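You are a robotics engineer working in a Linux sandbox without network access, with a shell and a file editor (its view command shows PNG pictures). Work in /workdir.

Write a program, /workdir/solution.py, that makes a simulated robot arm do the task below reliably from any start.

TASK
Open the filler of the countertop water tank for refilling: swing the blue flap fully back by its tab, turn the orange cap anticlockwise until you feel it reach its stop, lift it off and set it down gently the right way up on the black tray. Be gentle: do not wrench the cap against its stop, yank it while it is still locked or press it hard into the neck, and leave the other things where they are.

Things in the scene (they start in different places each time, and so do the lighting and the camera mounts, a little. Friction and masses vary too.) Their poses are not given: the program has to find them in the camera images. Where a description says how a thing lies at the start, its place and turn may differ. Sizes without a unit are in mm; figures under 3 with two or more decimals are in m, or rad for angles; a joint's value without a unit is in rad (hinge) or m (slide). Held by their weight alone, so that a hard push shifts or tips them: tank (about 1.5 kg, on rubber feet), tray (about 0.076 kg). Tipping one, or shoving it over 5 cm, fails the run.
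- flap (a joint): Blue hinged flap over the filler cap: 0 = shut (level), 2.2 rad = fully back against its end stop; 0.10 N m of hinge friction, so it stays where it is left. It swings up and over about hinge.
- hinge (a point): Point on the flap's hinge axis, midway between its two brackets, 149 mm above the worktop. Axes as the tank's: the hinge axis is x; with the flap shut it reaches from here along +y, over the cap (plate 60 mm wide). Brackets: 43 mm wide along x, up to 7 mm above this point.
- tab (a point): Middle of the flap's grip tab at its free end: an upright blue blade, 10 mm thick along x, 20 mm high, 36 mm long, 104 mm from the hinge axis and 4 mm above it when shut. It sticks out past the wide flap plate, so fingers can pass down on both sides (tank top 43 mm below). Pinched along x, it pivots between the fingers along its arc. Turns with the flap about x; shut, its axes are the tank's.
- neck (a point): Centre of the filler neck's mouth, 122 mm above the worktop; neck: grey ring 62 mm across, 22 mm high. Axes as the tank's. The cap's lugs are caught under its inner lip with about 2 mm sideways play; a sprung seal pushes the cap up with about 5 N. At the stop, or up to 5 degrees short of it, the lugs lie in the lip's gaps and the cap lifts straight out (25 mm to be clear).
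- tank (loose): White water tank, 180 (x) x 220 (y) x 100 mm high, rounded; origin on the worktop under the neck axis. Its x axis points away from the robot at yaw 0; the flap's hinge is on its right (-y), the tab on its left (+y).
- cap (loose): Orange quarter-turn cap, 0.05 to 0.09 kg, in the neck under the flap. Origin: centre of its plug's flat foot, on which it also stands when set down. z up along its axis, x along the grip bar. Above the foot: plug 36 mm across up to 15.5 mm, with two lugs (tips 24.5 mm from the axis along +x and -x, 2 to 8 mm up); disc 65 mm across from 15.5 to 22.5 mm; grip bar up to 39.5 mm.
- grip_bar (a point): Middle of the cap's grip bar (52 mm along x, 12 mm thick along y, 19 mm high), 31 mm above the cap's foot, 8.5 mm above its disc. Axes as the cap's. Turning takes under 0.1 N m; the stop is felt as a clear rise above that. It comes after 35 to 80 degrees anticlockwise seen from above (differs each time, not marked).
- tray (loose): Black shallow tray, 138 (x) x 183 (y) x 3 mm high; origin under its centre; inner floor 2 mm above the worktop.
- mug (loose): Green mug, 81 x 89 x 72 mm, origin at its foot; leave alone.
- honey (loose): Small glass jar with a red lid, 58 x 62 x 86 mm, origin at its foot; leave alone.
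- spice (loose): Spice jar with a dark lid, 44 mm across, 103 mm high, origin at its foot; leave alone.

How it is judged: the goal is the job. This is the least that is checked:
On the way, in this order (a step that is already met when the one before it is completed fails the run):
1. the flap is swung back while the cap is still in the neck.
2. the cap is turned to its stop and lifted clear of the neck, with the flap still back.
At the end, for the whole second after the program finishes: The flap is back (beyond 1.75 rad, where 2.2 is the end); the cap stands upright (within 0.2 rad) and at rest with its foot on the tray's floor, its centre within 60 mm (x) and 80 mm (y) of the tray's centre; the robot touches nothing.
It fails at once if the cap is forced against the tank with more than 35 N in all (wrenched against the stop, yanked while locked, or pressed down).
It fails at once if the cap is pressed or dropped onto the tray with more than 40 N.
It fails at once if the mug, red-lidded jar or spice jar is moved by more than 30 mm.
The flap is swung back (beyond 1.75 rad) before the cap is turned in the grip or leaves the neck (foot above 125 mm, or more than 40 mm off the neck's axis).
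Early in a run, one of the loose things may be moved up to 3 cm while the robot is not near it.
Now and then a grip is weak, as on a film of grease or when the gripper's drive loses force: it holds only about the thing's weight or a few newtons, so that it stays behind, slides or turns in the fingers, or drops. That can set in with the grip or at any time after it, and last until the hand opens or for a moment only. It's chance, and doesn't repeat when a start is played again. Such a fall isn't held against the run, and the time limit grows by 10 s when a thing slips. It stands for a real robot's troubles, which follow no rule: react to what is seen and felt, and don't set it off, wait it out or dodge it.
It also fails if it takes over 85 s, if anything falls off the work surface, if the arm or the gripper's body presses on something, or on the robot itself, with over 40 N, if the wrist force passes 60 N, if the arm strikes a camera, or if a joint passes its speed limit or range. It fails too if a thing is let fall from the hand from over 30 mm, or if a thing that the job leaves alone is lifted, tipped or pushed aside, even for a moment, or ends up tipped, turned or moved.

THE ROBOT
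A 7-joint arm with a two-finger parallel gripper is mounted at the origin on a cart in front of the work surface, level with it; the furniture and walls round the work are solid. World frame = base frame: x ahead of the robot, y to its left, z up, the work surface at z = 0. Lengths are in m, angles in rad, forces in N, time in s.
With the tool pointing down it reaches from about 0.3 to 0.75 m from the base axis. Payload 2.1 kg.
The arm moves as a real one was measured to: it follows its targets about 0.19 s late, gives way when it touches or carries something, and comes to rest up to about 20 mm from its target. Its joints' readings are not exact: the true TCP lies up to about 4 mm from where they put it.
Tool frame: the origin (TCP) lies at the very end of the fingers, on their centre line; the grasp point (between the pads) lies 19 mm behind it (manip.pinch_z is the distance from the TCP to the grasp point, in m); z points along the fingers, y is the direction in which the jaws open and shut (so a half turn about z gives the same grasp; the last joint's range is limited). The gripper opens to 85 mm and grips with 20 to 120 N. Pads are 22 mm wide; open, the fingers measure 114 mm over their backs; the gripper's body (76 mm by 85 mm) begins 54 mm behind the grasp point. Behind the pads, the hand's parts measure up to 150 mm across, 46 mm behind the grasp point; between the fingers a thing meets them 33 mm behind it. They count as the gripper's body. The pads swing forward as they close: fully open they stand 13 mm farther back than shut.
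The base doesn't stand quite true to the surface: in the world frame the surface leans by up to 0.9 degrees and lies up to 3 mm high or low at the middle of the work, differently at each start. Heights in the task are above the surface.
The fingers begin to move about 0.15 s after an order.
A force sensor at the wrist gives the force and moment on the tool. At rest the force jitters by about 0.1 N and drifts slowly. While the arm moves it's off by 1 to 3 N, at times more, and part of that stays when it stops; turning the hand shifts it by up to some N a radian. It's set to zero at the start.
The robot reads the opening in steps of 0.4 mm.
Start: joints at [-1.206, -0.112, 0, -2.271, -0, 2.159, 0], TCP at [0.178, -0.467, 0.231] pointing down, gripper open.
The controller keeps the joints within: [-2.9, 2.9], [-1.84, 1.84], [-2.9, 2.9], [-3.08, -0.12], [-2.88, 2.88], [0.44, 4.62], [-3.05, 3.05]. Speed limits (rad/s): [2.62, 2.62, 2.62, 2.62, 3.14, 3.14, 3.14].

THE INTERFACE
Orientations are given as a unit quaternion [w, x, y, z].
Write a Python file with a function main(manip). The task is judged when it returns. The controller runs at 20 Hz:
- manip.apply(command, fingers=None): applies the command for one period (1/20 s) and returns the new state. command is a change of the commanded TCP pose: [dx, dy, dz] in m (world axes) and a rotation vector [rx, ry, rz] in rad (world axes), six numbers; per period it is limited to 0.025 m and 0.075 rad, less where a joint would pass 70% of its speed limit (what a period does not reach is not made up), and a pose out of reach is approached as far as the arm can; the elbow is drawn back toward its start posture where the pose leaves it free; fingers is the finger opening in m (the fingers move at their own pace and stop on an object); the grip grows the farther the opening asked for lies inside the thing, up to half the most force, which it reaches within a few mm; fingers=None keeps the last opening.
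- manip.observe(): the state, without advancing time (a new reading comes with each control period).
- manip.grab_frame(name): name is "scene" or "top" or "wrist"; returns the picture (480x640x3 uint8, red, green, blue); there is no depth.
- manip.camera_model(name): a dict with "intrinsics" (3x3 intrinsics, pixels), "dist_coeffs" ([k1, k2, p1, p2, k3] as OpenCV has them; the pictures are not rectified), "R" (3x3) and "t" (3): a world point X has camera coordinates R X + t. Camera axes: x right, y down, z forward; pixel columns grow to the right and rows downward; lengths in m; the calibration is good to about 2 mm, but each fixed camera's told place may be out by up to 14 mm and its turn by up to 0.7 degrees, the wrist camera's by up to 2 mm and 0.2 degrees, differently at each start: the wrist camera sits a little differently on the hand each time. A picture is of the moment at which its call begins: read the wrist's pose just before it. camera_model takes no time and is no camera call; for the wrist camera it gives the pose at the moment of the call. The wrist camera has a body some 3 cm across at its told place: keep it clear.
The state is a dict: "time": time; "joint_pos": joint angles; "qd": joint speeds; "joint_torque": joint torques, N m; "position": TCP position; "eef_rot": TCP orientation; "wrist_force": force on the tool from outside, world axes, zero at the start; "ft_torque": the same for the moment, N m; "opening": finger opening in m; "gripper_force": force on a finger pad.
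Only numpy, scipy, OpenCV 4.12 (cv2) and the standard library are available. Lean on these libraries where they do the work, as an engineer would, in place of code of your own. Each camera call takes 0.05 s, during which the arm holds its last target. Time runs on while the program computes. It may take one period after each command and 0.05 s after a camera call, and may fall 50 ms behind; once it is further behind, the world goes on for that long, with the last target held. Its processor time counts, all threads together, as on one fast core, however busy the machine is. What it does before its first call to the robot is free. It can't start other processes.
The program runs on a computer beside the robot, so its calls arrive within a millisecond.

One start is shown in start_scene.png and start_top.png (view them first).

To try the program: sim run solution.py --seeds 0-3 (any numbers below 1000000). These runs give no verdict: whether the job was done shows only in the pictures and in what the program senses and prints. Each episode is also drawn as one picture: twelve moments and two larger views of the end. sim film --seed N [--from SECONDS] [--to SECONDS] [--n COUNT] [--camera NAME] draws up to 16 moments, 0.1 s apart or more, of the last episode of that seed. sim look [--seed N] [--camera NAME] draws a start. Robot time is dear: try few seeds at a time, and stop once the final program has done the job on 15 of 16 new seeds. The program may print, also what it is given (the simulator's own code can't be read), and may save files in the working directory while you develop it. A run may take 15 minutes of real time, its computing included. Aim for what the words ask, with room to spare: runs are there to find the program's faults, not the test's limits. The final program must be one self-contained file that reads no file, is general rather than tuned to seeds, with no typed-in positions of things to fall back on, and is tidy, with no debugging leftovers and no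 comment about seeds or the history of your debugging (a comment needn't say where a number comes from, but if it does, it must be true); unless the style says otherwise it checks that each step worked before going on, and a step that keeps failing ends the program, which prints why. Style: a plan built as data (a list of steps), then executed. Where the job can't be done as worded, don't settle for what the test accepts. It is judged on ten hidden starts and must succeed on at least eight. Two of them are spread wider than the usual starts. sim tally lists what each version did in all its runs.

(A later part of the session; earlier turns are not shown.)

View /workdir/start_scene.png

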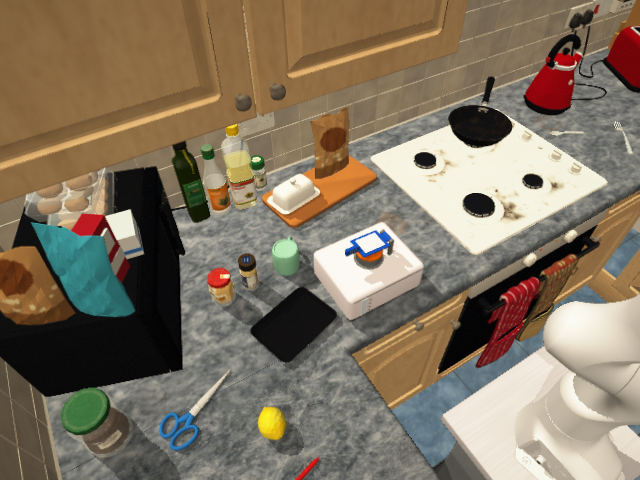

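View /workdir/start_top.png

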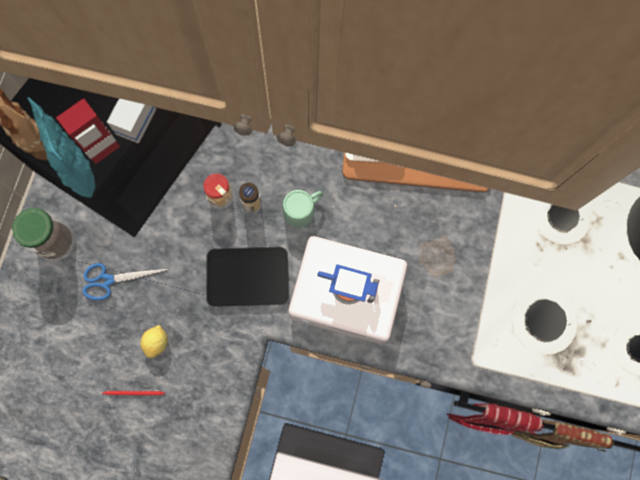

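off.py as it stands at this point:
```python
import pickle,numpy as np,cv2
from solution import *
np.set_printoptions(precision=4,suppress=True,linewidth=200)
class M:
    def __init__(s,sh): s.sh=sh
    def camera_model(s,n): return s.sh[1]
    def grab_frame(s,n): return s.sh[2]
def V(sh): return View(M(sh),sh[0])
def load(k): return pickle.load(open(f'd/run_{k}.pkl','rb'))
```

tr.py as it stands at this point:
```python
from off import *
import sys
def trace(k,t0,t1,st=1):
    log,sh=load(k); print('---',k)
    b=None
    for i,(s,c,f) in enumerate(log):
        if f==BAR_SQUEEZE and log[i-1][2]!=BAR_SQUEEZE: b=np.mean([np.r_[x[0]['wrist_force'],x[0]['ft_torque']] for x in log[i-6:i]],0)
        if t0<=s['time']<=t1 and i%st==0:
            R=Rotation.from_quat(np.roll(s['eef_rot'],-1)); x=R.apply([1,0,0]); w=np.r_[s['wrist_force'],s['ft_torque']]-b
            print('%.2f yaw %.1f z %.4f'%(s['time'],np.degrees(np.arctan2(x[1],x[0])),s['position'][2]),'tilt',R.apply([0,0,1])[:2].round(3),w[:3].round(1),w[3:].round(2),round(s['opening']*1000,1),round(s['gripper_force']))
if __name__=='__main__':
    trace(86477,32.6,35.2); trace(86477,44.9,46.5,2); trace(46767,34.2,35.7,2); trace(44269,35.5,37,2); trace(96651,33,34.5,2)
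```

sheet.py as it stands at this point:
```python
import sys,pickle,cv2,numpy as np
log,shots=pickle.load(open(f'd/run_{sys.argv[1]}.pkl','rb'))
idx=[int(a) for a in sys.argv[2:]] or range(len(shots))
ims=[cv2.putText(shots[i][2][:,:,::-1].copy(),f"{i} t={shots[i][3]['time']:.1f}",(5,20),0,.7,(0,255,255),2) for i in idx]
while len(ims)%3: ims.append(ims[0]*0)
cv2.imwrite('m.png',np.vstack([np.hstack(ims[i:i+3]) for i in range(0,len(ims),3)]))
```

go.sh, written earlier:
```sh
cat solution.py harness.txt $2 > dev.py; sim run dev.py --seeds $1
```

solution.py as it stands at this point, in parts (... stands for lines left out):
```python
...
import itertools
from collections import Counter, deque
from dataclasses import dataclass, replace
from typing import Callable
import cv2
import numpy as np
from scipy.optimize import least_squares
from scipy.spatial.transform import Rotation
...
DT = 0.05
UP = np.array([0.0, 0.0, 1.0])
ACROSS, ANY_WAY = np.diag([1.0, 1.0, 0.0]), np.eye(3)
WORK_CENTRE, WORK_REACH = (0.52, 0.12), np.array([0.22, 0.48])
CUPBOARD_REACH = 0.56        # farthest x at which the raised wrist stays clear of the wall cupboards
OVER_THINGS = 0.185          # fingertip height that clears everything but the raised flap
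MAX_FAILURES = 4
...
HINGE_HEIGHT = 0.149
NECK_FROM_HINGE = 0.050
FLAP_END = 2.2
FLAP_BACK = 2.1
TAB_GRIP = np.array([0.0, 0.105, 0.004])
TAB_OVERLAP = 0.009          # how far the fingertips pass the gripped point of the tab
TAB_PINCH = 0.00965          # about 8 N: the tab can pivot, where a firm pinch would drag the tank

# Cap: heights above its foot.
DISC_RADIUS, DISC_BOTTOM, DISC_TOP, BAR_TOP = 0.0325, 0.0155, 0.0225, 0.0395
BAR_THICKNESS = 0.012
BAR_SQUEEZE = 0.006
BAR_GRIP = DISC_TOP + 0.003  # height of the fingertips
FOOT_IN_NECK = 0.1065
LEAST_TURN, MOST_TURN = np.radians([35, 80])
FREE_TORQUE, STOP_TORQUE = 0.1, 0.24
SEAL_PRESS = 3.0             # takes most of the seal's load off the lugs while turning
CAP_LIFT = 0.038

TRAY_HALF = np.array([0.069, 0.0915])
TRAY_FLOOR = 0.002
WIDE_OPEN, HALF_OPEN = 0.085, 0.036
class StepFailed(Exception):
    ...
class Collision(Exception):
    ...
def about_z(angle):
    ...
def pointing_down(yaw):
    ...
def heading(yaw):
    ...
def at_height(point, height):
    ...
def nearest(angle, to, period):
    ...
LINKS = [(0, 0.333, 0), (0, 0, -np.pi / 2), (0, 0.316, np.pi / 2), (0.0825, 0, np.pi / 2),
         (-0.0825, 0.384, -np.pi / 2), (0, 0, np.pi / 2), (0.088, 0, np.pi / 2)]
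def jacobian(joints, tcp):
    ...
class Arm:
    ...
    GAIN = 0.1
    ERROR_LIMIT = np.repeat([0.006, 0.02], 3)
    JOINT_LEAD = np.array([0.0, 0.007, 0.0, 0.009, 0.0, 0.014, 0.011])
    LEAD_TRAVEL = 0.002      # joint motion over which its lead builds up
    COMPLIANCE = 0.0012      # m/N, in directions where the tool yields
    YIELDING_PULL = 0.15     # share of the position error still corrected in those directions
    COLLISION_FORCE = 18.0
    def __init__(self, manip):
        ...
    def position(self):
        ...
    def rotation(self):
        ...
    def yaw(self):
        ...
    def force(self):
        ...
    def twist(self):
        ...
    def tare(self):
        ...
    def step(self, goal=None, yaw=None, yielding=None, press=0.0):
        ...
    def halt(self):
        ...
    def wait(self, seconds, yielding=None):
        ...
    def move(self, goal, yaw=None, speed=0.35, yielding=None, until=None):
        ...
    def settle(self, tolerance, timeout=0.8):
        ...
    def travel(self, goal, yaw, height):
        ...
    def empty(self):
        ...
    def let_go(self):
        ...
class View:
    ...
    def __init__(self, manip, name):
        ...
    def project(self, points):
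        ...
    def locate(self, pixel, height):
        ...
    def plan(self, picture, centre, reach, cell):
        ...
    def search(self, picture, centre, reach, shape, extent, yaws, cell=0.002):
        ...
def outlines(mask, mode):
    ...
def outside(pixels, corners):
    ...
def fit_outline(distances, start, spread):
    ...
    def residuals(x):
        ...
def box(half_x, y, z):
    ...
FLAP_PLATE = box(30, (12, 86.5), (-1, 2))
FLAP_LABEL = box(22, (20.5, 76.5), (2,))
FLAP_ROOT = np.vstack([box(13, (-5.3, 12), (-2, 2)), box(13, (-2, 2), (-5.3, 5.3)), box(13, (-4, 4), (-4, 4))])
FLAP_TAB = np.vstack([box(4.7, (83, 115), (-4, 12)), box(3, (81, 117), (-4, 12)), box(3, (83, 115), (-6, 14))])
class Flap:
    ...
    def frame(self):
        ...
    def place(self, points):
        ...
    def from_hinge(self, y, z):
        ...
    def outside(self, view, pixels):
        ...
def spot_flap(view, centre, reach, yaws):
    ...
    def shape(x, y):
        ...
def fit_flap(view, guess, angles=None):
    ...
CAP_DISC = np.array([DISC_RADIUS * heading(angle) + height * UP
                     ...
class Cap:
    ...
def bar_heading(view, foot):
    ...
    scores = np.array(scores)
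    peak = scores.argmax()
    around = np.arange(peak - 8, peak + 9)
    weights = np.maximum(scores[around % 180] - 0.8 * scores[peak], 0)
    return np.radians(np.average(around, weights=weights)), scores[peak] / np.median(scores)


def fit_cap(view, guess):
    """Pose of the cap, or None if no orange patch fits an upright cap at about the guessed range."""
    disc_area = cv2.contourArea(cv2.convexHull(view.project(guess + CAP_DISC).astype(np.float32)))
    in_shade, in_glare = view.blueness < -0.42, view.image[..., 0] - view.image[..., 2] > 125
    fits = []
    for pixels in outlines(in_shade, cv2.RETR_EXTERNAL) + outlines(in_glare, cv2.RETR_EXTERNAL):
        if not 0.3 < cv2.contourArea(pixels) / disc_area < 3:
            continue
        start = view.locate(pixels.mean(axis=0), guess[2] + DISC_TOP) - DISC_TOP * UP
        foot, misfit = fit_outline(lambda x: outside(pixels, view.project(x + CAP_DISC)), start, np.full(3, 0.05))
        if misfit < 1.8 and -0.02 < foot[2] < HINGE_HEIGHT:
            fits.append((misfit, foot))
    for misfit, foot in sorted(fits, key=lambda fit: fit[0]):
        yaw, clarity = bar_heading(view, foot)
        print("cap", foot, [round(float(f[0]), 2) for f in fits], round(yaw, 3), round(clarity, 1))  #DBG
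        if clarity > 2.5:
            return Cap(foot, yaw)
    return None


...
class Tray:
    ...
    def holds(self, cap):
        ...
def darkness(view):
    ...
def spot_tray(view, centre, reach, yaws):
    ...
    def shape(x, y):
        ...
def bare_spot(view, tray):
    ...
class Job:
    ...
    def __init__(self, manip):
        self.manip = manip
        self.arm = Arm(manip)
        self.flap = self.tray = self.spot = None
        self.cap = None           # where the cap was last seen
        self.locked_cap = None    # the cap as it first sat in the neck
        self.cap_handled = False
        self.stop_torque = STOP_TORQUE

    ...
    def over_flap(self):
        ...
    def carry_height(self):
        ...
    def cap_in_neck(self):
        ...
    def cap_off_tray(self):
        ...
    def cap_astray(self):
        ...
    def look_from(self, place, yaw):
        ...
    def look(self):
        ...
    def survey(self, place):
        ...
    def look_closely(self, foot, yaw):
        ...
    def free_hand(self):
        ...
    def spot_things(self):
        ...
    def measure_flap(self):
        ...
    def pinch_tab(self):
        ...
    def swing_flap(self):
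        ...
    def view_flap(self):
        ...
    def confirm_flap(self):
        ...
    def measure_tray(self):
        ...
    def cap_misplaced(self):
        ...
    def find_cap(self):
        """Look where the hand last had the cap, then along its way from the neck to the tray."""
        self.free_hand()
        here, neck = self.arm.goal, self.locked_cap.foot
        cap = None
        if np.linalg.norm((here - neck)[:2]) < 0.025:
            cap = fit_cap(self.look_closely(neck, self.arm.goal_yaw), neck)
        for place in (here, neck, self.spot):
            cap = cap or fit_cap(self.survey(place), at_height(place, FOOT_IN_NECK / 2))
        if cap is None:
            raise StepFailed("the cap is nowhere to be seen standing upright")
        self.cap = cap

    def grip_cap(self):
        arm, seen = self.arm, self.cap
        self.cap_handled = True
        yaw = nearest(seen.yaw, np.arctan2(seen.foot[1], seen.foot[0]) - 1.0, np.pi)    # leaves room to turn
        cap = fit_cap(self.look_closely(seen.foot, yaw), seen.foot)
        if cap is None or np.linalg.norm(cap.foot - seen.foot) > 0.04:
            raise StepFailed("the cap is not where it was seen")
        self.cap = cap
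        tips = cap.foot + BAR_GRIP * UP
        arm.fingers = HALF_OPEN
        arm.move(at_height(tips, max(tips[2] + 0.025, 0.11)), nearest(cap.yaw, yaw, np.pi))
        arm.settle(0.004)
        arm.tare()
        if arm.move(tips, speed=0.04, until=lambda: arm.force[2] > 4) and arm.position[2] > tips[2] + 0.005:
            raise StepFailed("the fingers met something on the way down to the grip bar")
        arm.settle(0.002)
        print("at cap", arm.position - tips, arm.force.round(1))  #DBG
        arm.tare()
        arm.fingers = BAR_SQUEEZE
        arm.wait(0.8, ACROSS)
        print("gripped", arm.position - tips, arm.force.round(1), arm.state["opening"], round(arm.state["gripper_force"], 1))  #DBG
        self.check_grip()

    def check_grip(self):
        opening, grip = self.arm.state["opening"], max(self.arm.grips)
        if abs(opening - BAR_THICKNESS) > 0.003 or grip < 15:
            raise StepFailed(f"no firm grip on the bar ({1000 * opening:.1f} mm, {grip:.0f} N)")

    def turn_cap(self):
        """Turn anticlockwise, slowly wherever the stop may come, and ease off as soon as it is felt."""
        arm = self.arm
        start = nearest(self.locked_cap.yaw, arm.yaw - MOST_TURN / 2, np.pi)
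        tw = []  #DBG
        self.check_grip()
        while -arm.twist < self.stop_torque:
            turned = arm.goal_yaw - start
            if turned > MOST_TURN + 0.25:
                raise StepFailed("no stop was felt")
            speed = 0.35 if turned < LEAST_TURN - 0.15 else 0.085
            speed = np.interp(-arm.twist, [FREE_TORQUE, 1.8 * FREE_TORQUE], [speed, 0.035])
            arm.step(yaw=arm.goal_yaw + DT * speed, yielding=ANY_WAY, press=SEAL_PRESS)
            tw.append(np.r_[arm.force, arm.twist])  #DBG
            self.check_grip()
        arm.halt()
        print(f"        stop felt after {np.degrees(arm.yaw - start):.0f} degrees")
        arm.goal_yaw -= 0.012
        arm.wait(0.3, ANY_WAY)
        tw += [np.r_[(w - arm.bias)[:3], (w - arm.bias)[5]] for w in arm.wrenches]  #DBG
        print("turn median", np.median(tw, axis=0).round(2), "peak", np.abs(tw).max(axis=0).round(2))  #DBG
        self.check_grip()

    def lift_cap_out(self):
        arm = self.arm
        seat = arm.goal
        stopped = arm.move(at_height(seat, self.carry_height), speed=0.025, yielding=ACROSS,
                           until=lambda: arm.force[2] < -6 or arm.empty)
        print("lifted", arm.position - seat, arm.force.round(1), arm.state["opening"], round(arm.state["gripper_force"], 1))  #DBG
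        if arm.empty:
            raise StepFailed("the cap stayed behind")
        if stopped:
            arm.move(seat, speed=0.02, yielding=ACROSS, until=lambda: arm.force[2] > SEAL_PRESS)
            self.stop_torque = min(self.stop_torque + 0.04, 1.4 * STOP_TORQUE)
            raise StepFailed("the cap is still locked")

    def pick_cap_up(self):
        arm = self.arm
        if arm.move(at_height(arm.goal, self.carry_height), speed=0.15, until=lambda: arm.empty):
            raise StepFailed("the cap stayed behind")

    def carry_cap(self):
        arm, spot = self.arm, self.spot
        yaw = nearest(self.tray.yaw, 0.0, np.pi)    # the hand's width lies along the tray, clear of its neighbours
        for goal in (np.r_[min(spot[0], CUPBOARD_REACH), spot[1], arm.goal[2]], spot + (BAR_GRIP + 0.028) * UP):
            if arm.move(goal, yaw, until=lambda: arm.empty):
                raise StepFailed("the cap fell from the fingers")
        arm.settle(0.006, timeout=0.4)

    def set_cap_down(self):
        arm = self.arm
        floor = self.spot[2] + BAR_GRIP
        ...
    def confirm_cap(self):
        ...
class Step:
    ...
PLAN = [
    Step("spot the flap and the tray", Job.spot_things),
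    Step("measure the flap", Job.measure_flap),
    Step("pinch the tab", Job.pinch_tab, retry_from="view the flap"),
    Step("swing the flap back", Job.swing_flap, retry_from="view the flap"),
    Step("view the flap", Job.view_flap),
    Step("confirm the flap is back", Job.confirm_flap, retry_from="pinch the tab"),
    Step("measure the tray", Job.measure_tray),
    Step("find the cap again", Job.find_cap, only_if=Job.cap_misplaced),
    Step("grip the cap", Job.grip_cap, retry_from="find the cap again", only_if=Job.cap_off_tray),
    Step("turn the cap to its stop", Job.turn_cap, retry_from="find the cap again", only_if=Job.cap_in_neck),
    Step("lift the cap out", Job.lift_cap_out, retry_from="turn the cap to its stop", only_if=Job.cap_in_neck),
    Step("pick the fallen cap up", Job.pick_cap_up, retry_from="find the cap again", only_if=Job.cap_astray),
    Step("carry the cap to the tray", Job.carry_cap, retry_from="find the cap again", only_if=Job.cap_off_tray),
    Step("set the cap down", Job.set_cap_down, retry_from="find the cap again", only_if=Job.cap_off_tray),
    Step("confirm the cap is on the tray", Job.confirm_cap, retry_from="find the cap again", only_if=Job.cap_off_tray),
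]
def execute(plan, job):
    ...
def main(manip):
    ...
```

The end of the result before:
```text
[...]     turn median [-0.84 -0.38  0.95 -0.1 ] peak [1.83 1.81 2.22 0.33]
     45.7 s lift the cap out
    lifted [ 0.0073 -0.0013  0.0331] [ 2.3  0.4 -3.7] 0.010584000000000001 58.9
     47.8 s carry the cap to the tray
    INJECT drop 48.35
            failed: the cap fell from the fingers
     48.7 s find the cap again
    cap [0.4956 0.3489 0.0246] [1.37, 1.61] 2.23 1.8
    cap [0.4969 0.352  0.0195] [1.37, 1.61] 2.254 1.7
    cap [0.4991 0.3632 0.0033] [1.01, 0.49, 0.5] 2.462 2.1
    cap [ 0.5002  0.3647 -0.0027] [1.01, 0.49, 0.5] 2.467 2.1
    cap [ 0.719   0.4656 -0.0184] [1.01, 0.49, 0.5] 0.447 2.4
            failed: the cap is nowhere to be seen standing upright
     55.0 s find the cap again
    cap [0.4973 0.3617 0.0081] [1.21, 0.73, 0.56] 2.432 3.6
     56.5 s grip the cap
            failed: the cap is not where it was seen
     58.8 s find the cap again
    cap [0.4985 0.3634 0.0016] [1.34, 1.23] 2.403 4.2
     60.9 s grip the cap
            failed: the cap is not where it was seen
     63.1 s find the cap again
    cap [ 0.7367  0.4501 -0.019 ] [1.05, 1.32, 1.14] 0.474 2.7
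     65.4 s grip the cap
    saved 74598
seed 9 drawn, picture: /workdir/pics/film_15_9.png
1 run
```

```bash
cd /workdir; python3 -c "
from off import *
l,s=load(74598); print(len(s))
import tr; tr.trace(74598,28.3,28.9); tr.trace(74598,45.7,48.8,2); tr.trace(39139,40.8,42.7,2)"; python3 sheet.py 74598 8 9 10 11 12 13 14 15 16 17 18 19
```

View /workdir/m.png

```text
18
--- 74598
28.30 yaw -56.8 z 0.1342 tilt [0.002 0.   ] [-0.2  0.6  3. ] [-0.03  0.19 -0.03] 10.6 62
28.35 yaw -56.5 z 0.1342 tilt [0.001 0.   ] [-0.3  0.6  3.1] [-0.04  0.17 -0.04] 10.6 62
28.40 yaw -56.3 z 0.1342 tilt [0.001 0.   ] [-0.2  0.4  2.8] [-0.04  0.19 -0.03] 10.6 62
28.45 yaw -56.0 z 0.1342 tilt [0.001 0.   ] [-0.3  0.3  3.4] [-0.06  0.19 -0.04] 10.6 62
28.50 yaw -55.8 z 0.1342 tilt [0.001 0.   ] [-0.3  0.5  3.2] [-0.08  0.19 -0.07] 10.6 62
28.55 yaw -55.6 z 0.1341 tilt [0.001 0.   ] [ 0.  -0.1  1.9] [-0.06  0.02 -0.06] 11.3 20
28.60 yaw -55.3 z 0.1340 tilt [0.001 0.   ] [0.1 0.4 3.1] [-0.08  0.14 -0.06] 12.1 7
28.65 yaw -55.1 z 0.1340 tilt [0.001 0.   ] [-0.2  0.4  2.8] [-0.07  0.18 -0.07] 12.1 6
28.70 yaw -54.9 z 0.1340 tilt [0.001 0.   ] [-0.3  0.4  3.1] [-0.06  0.16 -0.06] 12.1 5
28.75 yaw -54.6 z 0.1340 tilt [0.001 0.   ] [-0.3  0.4  3. ] [-0.05  0.15 -0.06] 12.1 5
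28.80 yaw -54.4 z 0.1340 tilt [0.001 0.   ] [-0.2  0.6  3.2] [-0.05  0.14 -0.06] 12.1 5
28.85 yaw -54.2 z 0.1340 tilt [0.001 0.   ] [-0.4  0.4  2.8] [-0.06  0.15 -0.06] 12.5 5
28.90 yaw -54.2 z 0.1340 tilt [0.001 0.   ] [-0.5  0.2  3.1] [-0.13  0.19 -0.06] 12.5 5
--- 74598
45.75 yaw -47.7 z 0.1366 tilt [ 0.004 -0.003] [-1.   0.8  2. ] [ 0.28  0.37 -0.18] 10.6 60
45.85 yaw -47.8 z 0.1366 tilt [ 0.004 -0.003] [-1.2  0.9  1.5] [ 0.24  0.35 -0.16] 10.6 60
45.95 yaw -47.9 z 0.1366 tilt [ 0.004 -0.003] [-1.   0.8  1.3] [ 0.23  0.31 -0.14] 10.6 60
46.05 yaw -47.9 z 0.1366 tilt [ 0.004 -0.002] [-1.1  0.5  1.1] [ 0.2   0.32 -0.1 ] 10.6 60
46.15 yaw -48.0 z 0.1366 tilt [ 0.004 -0.002] [-0.8  0.3  0.1] [ 0.18  0.29 -0.09] 10.6 60
46.25 yaw -48.0 z 0.1367 tilt [ 0.004 -0.002] [-0.8  0.8 -1.5] [ 0.17  0.23 -0.08] 10.6 60
46.35 yaw -48.1 z 0.1371 tilt [ 0.004 -0.002] [-0.8  0.5 -1.6] [ 0.17  0.26 -0.07] 10.6 59
46.45 yaw -48.1 z 0.1379 tilt [ 0.005 -0.001] [ 0.4 -0.1 -4.5] [-0.05 -0.12 -0.07] 10.6 59
46.55 yaw -48.1 z 0.1384 tilt [ 0.006 -0.001] [ 0.8 -0.1 -4.2] [-0.04 -0.23 -0.07] 10.6 59
46.65 yaw -48.2 z 0.1394 tilt [ 0.006 -0.001] [ 1.3 -0.2 -4.7] [-0.08 -0.31 -0.05] 10.6 59
46.75 yaw -48.2 z 0.1417 tilt [ 0.005 -0.001] [ 1.3  0.2 -4.9] [ 0.03 -0.25 -0.03] 10.6 59
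46.85 yaw -48.2 z 0.1450 tilt [ 0.003 -0.001] [ 1.2 -0.  -4.8] [-0.04 -0.27 -0.  ] 10.6 59
46.95 yaw -48.2 z 0.1499 tilt [ 0.008 -0.002] [ 2.3  0.4 -3.8] [ 0.07 -0.65  0.02] 10.6 59
47.05 yaw -48.2 z 0.1550 tilt [ 0.011 -0.002] [ 2.2  0.2 -4. ] [ 0.08 -0.63  0.02] 10.6 59
47.15 yaw -48.2 z 0.1591 tilt [ 0.011 -0.002] [ 2.3  0.7 -3.4] [ 0.09 -0.62  0.01] 10.6 59
47.25 yaw -48.2 z 0.1621 tilt [ 0.01  -0.002] [ 2.7 -0.3 -3.6] [ 0.07 -0.62  0.01] 10.6 59
47.35 yaw -48.2 z 0.1642 tilt [ 0.008 -0.002] [ 1.9  0.3 -3.7] [ 0.08 -0.63  0.01] 10.6 59
47.45 yaw -48.2 z 0.1658 tilt [ 0.006 -0.002] [ 2.3  0.2 -3.5] [ 0.09 -0.63  0.01] 10.6 59
47.55 yaw -48.2 z 0.1672 tilt [ 0.004 -0.002] [ 2.4 -0.3 -3.5] [ 0.09 -0.63  0.01] 10.6 59
47.65 yaw -48.2 z 0.1685 tilt [ 0.003 -0.001] [ 1.9  0.3 -3.1] [ 0.08 -0.64  0.03] 10.6 59
47.75 yaw -48.2 z 0.1694 tilt [ 0.001 -0.001] [ 2.2  0.5 -3.7] [ 0.07 -0.64  0.01] 10.6 59
47.85 yaw -48.2 z 0.1699 tilt [-0.    -0.001] [ 2.2  0.3 -3.8] [ 0.08 -0.65  0.02] 10.6 59
47.95 yaw -48.2 z 0.1699 tilt [-0.002 -0.001] [ 2.6  0.3 -3.6] [ 0.08 -0.65  0.02] 10.6 59
48.05 yaw -48.1 z 0.1696 tilt [-0.005 -0.001] [ 2.2 -0.  -3.3] [-0.01 -0.63  0.02] 10.6 59
48.15 yaw -47.2 z 0.1695 tilt [-0.005 -0.   ] [ 2.6 -0.1 -3.5] [-0.06 -0.64  0.03] 10.6 59
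48.25 yaw -45.3 z 0.1695 tilt [-0.005  0.001] [ 2.2 -0.6 -2.6] [-0.06 -0.65  0.02] 10.6 59
48.35 yaw -42.6 z 0.1703 tilt [-0.003  0.002] [ 2.3 -1.1 -4.6] [-0.02 -0.64  0.02] 10.6 59
48.45 yaw -39.1 z 0.1715 tilt [0.    0.005] [ 2.  -0.9 -4.2] [ 0.01 -0.63  0.02] 10.6 59
48.55 yaw -35.2 z 0.1719 tilt [0.003 0.008] [ 1.9 -0.3 -3.4] [ 0.02 -0.62  0.03] 16.3 0
48.65 yaw -31.0 z 0.1723 tilt [0.005 0.014] [ 3.   2.2 -2.3] [ 0.05 -0.61  0.02] 20.0 0
48.75 yaw -26.7 z 0.1727 tilt [0.004 0.02 ] [ 1.5  0.7 -3.4] [ 0.08 -0.6   0.02] 20.0 0
--- 39139
40.80 yaw -68.2 z 0.1570 tilt [0.003 0.   ] [ 0.1  0.9 -0.9] [ 0.07  0.02 -0.  ] 11.3 20
40.90 yaw -68.2 z 0.1597 tilt [0.003 0.   ] [ 0.   0.9 -1.1] [0.06 0.02 0.01] 11.3 20
41.00 yaw -68.2 z 0.1618 tilt [0.003 0.   ] [ 0.1  0.2 -1. ] [0.06 0.02 0.01] 11.3 20
41.10 yaw -68.2 z 0.1636 tilt [0.002 0.   ] [ 0.3  0.4 -0.6] [0.05 0.02 0.01] 11.3 20
41.20 yaw -68.2 z 0.1653 tilt [0.001 0.   ] [-0.   0.6 -0.7] [0.06 0.01 0.02] 11.3 20
41.30 yaw -68.2 z 0.1669 tilt [0.001 0.   ] [-0.1  0.8 -0.3] [0.06 0.01 0.01] 11.3 20
41.40 yaw -68.2 z 0.1682 tilt [0.001 0.   ] [-0.2  0.9 -0.9] [0.07 0.01 0.01] 11.3 20
41.50 yaw -68.2 z 0.1693 tilt [0. 0.] [-0.1  0.6 -0.8] [0.07 0.02 0.01] 11.3 20
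41.60 yaw -68.3 z 0.1701 tilt [0. 0.] [-0.2  0.8 -0.8] [0.08 0.01 0.  ] 11.3 20
41.70 yaw -68.3 z 0.1706 tilt [0. 0.] [ 0.1  0.7 -1.1] [0.06 0.02 0.  ] 11.3 20
41.80 yaw -68.2 z 0.1706 tilt [0. 0.] [ 0.1 -0.  -1.1] [0.01 0.02 0.  ] 11.3 20
41.90 yaw -67.7 z 0.1706 tilt [0.    0.001] [ 0.2 -0.3 -1.5] [-0.04  0.    0.01] 11.3 20
42.00 yaw -66.1 z 0.1705 tilt [-0.001  0.002] [ 0.5 -0.2 -1. ] [-0.04 -0.01  0.  ] 11.3 20
42.10 yaw -63.5 z 0.1702 tilt [-0.005  0.003] [0.3 1.2 0.1] [-0.03  0.    0.  ] 11.3 20
42.20 yaw -59.9 z 0.1696 tilt [-0.006  0.004] [-0.3 -0.7 -0.5] [-0.01  0.01  0.01] 11.3 20
42.30 yaw -55.4 z 0.1694 tilt [-0.006  0.007] [-0.5  0.7 -1.5] [ 0.01  0.04 -0.  ] 11.3 20
42.40 yaw -50.3 z 0.1699 tilt [-0.003  0.008] [-0.6  1.7  0.1] [0.04 0.04 0.01] 11.3 20
42.50 yaw -44.7 z 0.1707 tilt [-0.001  0.008] [-0.7  0.  -0.9] [0.05 0.05 0.01] 11.3 20
42.60 yaw -38.8 z 0.1715 tilt [0.001 0.007] [ 1.4  1.1 -1.5] [0.07 0.05 0.01] 11.3 20
42.70 yaw -32.8 z 0.1720 tilt [0.002 0.006] [ 1.1  3.1 -1.3] [0.09 0.07 0.01] 11.3 20
Traceback (most recent call last):
  File "/workdir/sheet.py", line 4, in <module>
    ims=[cv2.putText(shots[i][2][:,:,::-1].copy(),f"{i} t={shots[i][3]['time']:.1f}",(5,20),0,.7,(0,255,255),2) for i in idx]
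                     ~~~~~^^^
IndexError: list index out of range
```

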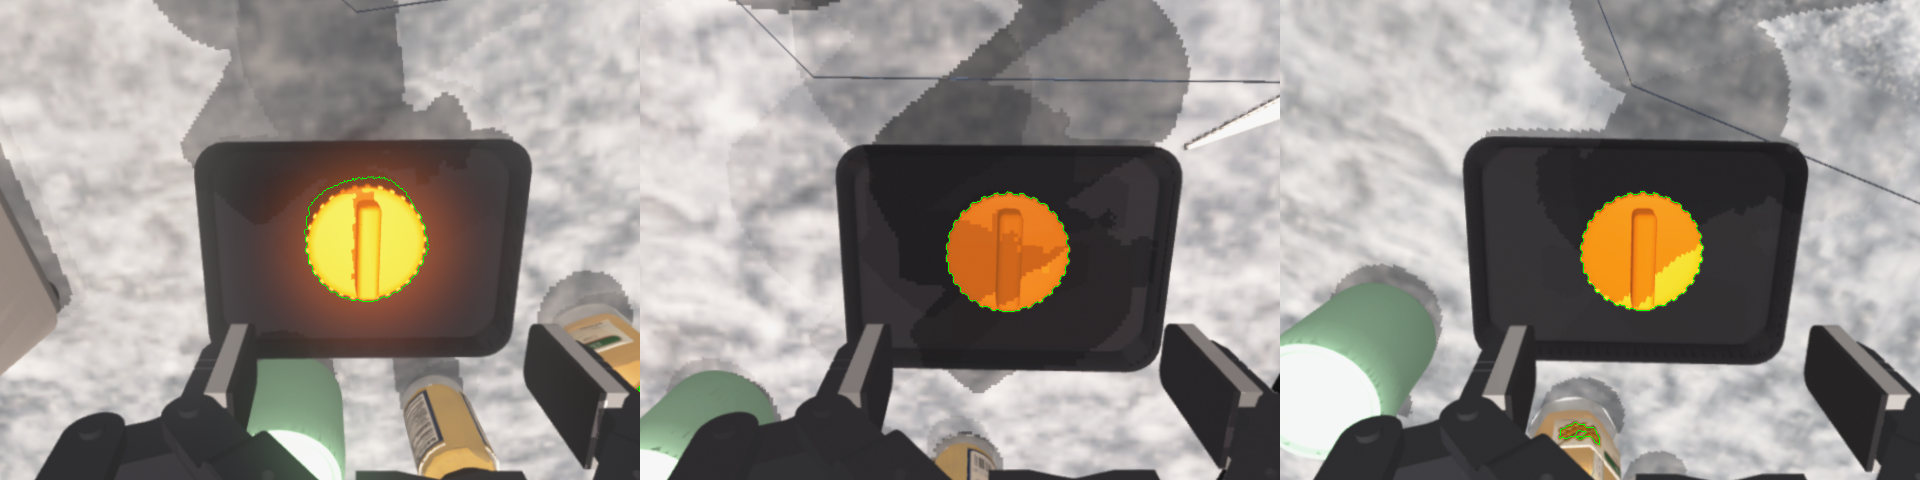

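```bash
cd /workdir; python3 sheet.py 74598 9 10 11 12 13 14 15 16 17
```

View /workdir/m.png

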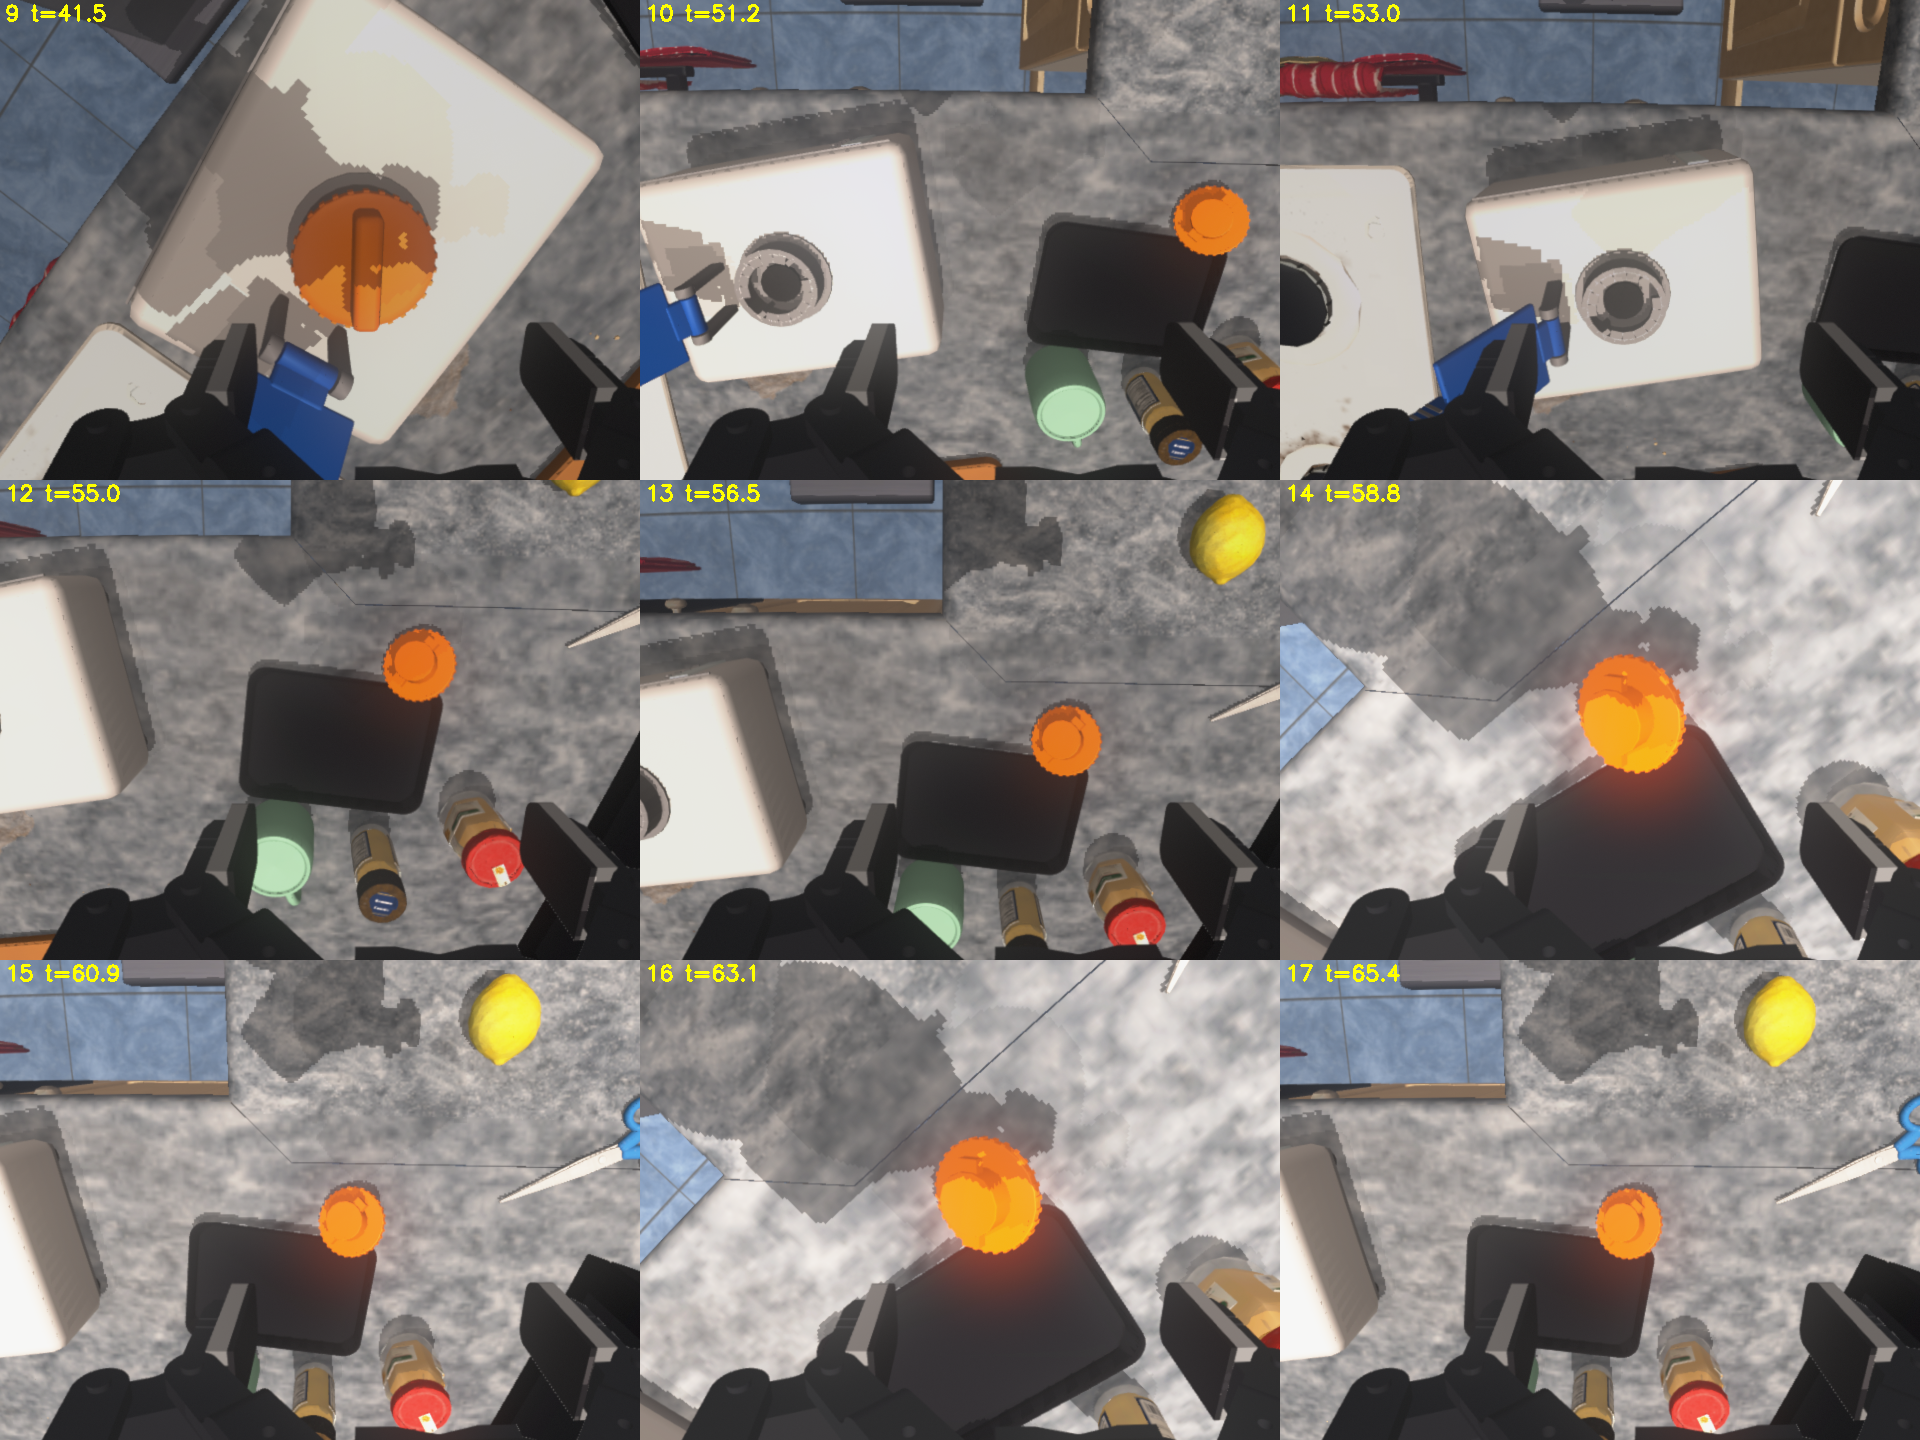

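```bash
cd /workdir; python3 - <<'E'
s=open('solution.py').read()
def rep(a,b):
    global s
    assert s.count(a)==1,a
    s=s.replace(a,b)
rep('''    in_shade, in_glare = view.blueness < -0.42, view.image[..., 0] - view.image[..., 2] > 125
''','''    in_shade, in_glare = orange_masks(view)
''')
rep('''def fit_cap(view''','''def orange_masks(view):
    """Two masks of orange: one by hue that holds in shade, one by contrast that holds in glare."""
    red, green, blue = cv2.split(view.image)
    not_red = green - blue > 0.15 * (red - blue)
    return not_red & (view.blueness < -0.42), not_red & (red - blue > 125)


def held_cap_width(view):
    """Width in pixels of the cap in the hand, which shrinks if the cap slides down the fingers."""
    patches = outlines(np.logical_or(*orange_masks(view)), cv2.RETR_EXTERNAL)
    return np.ptp(max(patches, key=cv2.contourArea)[:, 0]) if patches else 0


def fit_cap(view''')
rep('''        print("at cap", arm.position - tips, arm.force.round(1))  #DBG
        arm.tare()
''','''        print("at cap", arm.position - tips, arm.force.round(1))  #DBG
''')
rep('''    def check_grip(self):
        opening, grip = self.arm.state["opening"], max(self.arm.grips)
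        if abs(opening - BAR_THICKNESS) > 0.003 or grip < 15:
            raise StepFailed(f"no firm grip on the bar ({1000 * opening:.1f} mm, {grip:.0f} N)")
''','''    def grip_is_firm(self):
        return abs(self.arm.state["opening"] - BAR_THICKNESS) < 0.003 and max(self.arm.grips) > FIRM_GRIP

    def check_grip(self):
        if self.cap_slid or not self.grip_is_firm():
            opening, grip = self.arm.state["opening"], self.arm.state["gripper_force"]
            raise StepFailed(f"no sound grip on the bar ({1000 * opening:.1f} mm, {grip:.0f} N)")
''')
rep("BAR_SQUEEZE = 0.006\n","BAR_SQUEEZE = 0.006          # about 60 N\nFIRM_GRIP = 35.0\n")
rep("        self.cap_handled = False\n","        self.cap_handled = self.cap_slid = False\n")
rep("        self.cap_handled = True\n","        self.cap_handled, self.cap_slid = True, False\n")
rep('''        arm.wait(0.3, ANY_WAY)
''','''        for period in range(14):
            if period >= 6 and -arm.twist < FREE_TORQUE:
                break
            arm.step(yaw=arm.goal_yaw - (0.003 if period >= 6 else 0), yielding=ANY_WAY)
''')
rep('''        tw += [''','''        tw += [''')
a=s.index("    def lift_cap_out"); b=s.index("    def pick_cap_up")
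s=s[:a]+'''    def lift_cap_out(self):
        """Lift gently; if the cap catches or the grip is not sound, lower it back while that is safe."""
        arm = self.arm
        seat, width = arm.goal, held_cap_width(View(self.manip, "wrist"))
        stopped = arm.move(at_height(seat, self.carry_height), speed=0.025, yielding=ACROSS,
                           until=lambda: arm.force[2] < -6 or not self.grip_is_firm())
        print("lifted", arm.position - seat, arm.force.round(1), arm.state["opening"], round(arm.state["gripper_force"], 1))  #DBG
        if not self.grip_is_firm():
            trouble = "the grip gave way"
        elif stopped:
            trouble = "the cap is still locked"
            self.stop_torque = min(self.stop_torque + 0.04, 1.4 * STOP_TORQUE)
        else:
            now = held_cap_width(View(self.manip, "wrist"))
            print("width", width, now)  #DBG
            self.cap_slid = now < 0.97 * width
            if not self.cap_slid:
                return
            trouble = "the cap slid down the fingers"
        if not arm.empty:
            arm.move(seat, speed=0.025, yielding=ACROSS, until=lambda: arm.force[2] > SEAL_PRESS or arm.empty)
        raise StepFailed(trouble)

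'''+s[b:]
rep('''        self.cap = cap

    def grip_cap''','''        self.cap = cap
        if self.cap_astray() and cap.foot[0] > CUPBOARD_REACH + 0.04:
            raise StepFailed("the cap lies too far under the cupboards to be picked up")

    def grip_cap''')
open('solution.py','w').write(s)
E
python3 - <<'E'
from off import *
l,s=load(74598)
for i in range(9,18): print(i,fit_cap(V(s[i]),V(s[i]).locate([330,240],.05 if i not in(14,16) else 0)))
l,s=load(54428); print([held_cap_width(V(s[i])) for i in (6,7)])
E
cat > f3.txt <<'E'

_st={}
def _fault(s,f):
    if not s.log: return f
    r=s.log[-1][0]; p=r['position']
    if f==BAR_SQUEEZE and 'z' not in _st: _st['z']=p[2]; _st['p']=p
    for name,ask,trig,val in (('weak',BAR_SQUEEZE,lambda: p[2]>_st['z']+.028,.0116),('drop',BAR_SQUEEZE,lambda: _st.get('weak')==2 and p[1]>_st['p'][1]+.2 and p[2]<.12,.02)):
        if name not in _st and f==ask and trig(): _st[name]=1; print('INJECT',name,r['time'])
        if _st.get(name)==1:
            if f==ask: return val
            _st[name]=2
    return f
E
sh go.sh 10 f3.txt; sh go.sh 1,11
```

```text
cap [ 0.5275 -0.0126  0.1103] [0.86] 2.273 3.8
9 Cap(foot=array([ 0.5275, -0.0126,  0.1103]), yaw=np.float64(2.2726478849925007))
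cap [0.4956 0.3489 0.0246] [1.37, 1.61] 2.23 1.8
cap [0.4969 0.352  0.0195] [1.37, 1.61] 2.253 1.7
10 None
11 None
cap [0.4991 0.3632 0.0033] [0.49, 0.5] 2.463 2.1
cap [ 0.5002  0.3647 -0.0027] [0.49, 0.5] 2.467 2.1
12 None
cap [0.4973 0.3617 0.0081] [0.73, 0.56] 2.432 3.6
13 Cap(foot=array([0.4973, 0.3617, 0.0081]), yaw=np.float64(2.432169888277671))
14 None
cap [0.4985 0.3634 0.0016] [1.34, 1.23] 2.403 4.2
15 Cap(foot=array([0.4985, 0.3634, 0.0016]), yaw=np.float64(2.4025375451972777))
16 None
cap [0.498  0.3633 0.0027] [1.32, 1.14] 2.365 3.9
17 Cap(foot=array([0.498 , 0.3633, 0.0027]), yaw=np.float64(2.3645551331135177))
[np.int32(188), np.int32(189)]
seed 10: ran (59.15 s)
  peaks (forces smoothed over 0.04 s; joint_speed as a share of its limit): {'wrist_N': 6.57, 'joint_speed': 0.41}
  printed:
      0.0 s spot the flap and the tray
    tray 0.87 [0.537 0.312 0.002] 0.0
      0.1 s measure the flap
    flap [ 0.5366 -0.0808  0.1524 -0.2289  0.0349] 0.44322348792371713
    flap [ 0.5361 -0.0799  0.152  -0.2246  0.0579] 0.5528794358018558
      4.6 s pinch the tab
    at tab [ 0.0022 -0.0008 -0.0019]
    pinch 0.009828 8.2 [-0.1  0.1 -0.7]
      9.2 s swing the flap back
    swung 2.38 [-0.1  0.9 -5.2] peak 5.3
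     15.1 s view the flap
    flap [ 0.5374 -0.0834  0.1479 -0.2174  2.229 ] 0.5019407594680843
    cap [ 0.5491 -0.0337  0.104 ] [0.59, 0.55] 1.151 41.7
     16.4 s confirm the flap is back
     16.4 s measure the tray
    tray 0.85 [0.555 0.282 0.002] 0.0
    spot [-0.016  0.     0.   ]
     19.2 s grip the cap
    cap [ 0.5466 -0.0338  0.1055] [0.94, 0.89] 1.153 9.9
    at cap [-0.0009  0.0005  0.0017] [-0.2 -0.  -0.3]
    gripped [-0.0004  0.001   0.0027] [-0.9  0.3  4. ] 0.010584000000000001 62.6
     26.2 s turn the cap to its stop
            stop felt after 44 degrees
    turn median [-0.08 -0.05  3.42 -0.03] peak [1.09 1.03 4.62 0.28]
     31.7 s lift the cap out
    INJECT weak 33.3
    lifted [ 0.0004 -0.0008  0.0324] [-0.2 -0.5 -0.3] 0.011718000000000001 13.9
            failed: the grip gave way
     35.0 s turn the cap to its stop
            failed: no sound grip on the bar (11.7 mm, 15 N)
     35.0 s find the cap again
    cap [ 0.5515 -0.0368  0.1107] [1.3, 1.34] 1.758 6.6
     39.2 s grip the cap
            failed: the cap is not where it was seen
     41.6 s find the cap again
    cap [ 0.5517 -0.0366  0.1099] [1.27, 1.54] 1.769 8.6
     44.8 s grip the cap
            failed: the cap is not where it was seen
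     47.1 s find the cap again
    cap [ 0.5514 -0.0366  0.1101] [1.39, 1.68] 1.77 8.5
     50.1 s grip the cap
            failed: the cap is not where it was seen
     52.5 s find the cap again
    cap [ 0.5517 -0.0365  0.1096] [1.3, 1.6] 1.771 8.3
     55.4 s grip the cap
            failed: the cap is not where it was seen
    Gave up: 'grip the cap' failed 4 times, last because the cap is not where it was seen.
    saved 24864
seed 10 drawn, picture: /workdir/pics/film_16_10.png
1 run
seed 1: ran (47.45 s, 0.05 s of it while the program computed)
  peaks (forces smoothed over 0.04 s; joint_speed as a share of its limit): {'wrist_N': 6.0, 'joint_speed': 0.26}
  printed:
      0.0 s spot the flap and the tray
    tray 0.86 [0.564 0.369 0.002] 0.2
      0.1 s measure the flap
    flap [ 0.5508 -0.1093  0.1514  0.25    0.1257] 0.5913209487623874
    flap [ 0.5502 -0.1081  0.1525  0.2518  0.1454] 0.67354915944901
      4.5 s pinch the tab
    at tab [0.0035 0.0008 0.003 ]
    pinch 0.009828 7.9 [ 1.1 -0.5  1.4]
      9.1 s swing the flap back
    swung 2.39 [-0.7  0.3 -4.6] peak 4.6
     14.9 s view the flap
    flap [ 0.5522 -0.11    0.1482  0.2703  2.2322] 0.4462221051975206
    cap [ 0.5395 -0.0608  0.1068] [0.54] 1.314 5.0
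     16.6 s confirm the flap is back
     16.6 s measure the tray
    tray 0.82 [0.609 0.342 0.002] 0.15
    spot [-0.016  0.     0.   ]
     19.6 s grip the cap
    cap [ 0.5371 -0.0597  0.1092] [0.86] 1.32 3.3
    at cap [-0.001   0.0008 -0.0009] [0.2 0.1 0.1]
    gripped [-0.0002  0.0008 -0.0006] [-0.5 -0.2 -0.5] 0.010584000000000001 60.9
     26.8 s turn the cap to its stop
            stop felt after 62 degrees
    turn median [ 0.26  0.41  3.04 -0.03] peak [1.01 1.02 5.24 0.28]
     36.0 s lift the cap out
    lifted [ 0.0084 -0.0009  0.038 ] [ 1.6  0.6 -0.5] 0.010584000000000001 60.9
    width 189 189
     38.3 s carry the cap to the tray
     41.8 s set the cap down
    touch [-0.0009 -0.0006 -0.0013] [-0.3 -0.6  3.3] 62.0
     45.0 s confirm the cap is on the tray
    cap [0.5925 0.3402 0.008 ] [0.71, 0.76] 0.147 10.5
    Done: the flap is back and the cap stands on the tray.
    saved 82474
seed 11: ran (50.85 s)
  peaks (forces smoothed over 0.04 s; joint_speed as a share of its limit): {'wrist_N': 8.05, 'joint_speed': 0.35}
  printed:
      0.0 s spot the flap and the tray
    tray 0.86 [0.495 0.324 0.002] 0.2
      0.1 s measure the flap
    flap [ 0.5484 -0.0671  0.151  -0.3016  0.0979] 0.32488194665637593
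    flap [ 0.5476 -0.0659  0.1503 -0.2976  0.1189] 0.45928536405247655
      4.7 s pinch the tab
    at tab [ 0.002  -0.0001  0.0021]
    pinch 0.009828 11.1 [-1.9  0.4  1. ]
      9.2 s swing the flap back
    swung 2.36 [ 0.9  1.7 -5.4] peak 5.7
     15.1 s view the flap
    flap [ 0.5491 -0.0686  0.1481 -0.3132  2.2213] 0.47598852679192305
    cap [ 0.5646 -0.021   0.1061] [0.62, 0.62] 0.567 15.5
     16.3 s confirm the flap is back
     16.3 s measure the tray
    tray 0.89 [0.516 0.354 0.002] 0.15
    spot [-0.016  0.     0.   ]
     19.3 s grip the cap
    cap [ 0.5609 -0.0189  0.1068] [0.96, 1.58] 0.567 15.0
    at cap [-0.0004  0.001  -0.0012] [-0.  -0.1 -0.2]
    gripped [ 0.0003  0.0001 -0.0007] [-0.8  0.   2.3] 0.010584000000000001 60.9
     27.4 s turn the cap to its stop
            stop felt after 73 degrees
    turn median [-0.2  -0.14  2.98 -0.05] peak [2.6  1.14 4.19 0.25]
     39.1 s lift the cap out
    lifted [ 0.0053 -0.0009  0.0371] [ 0.6 -0.7 -0.4] 0.010584000000000001 60.4
    width 189 189
     41.5 s carry the cap to the tray
     44.9 s set the cap down
    touch [-0.0008 -0.     -0.005 ] [-1.7 -0.8  5.3] 62.2
     48.4 s confirm the cap is on the tray
    cap [0.4999 0.3551 0.0012] [0.78, 0.78] 0.158 11.0
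    Done: the flap is back and the cap stands on the tray.
    saved 98982
seed 1 drawn, picture: /workdir/pics/film_18_1.png
seed 11 drawn, picture: /workdir/pics/film_18_11.png
2 run
```

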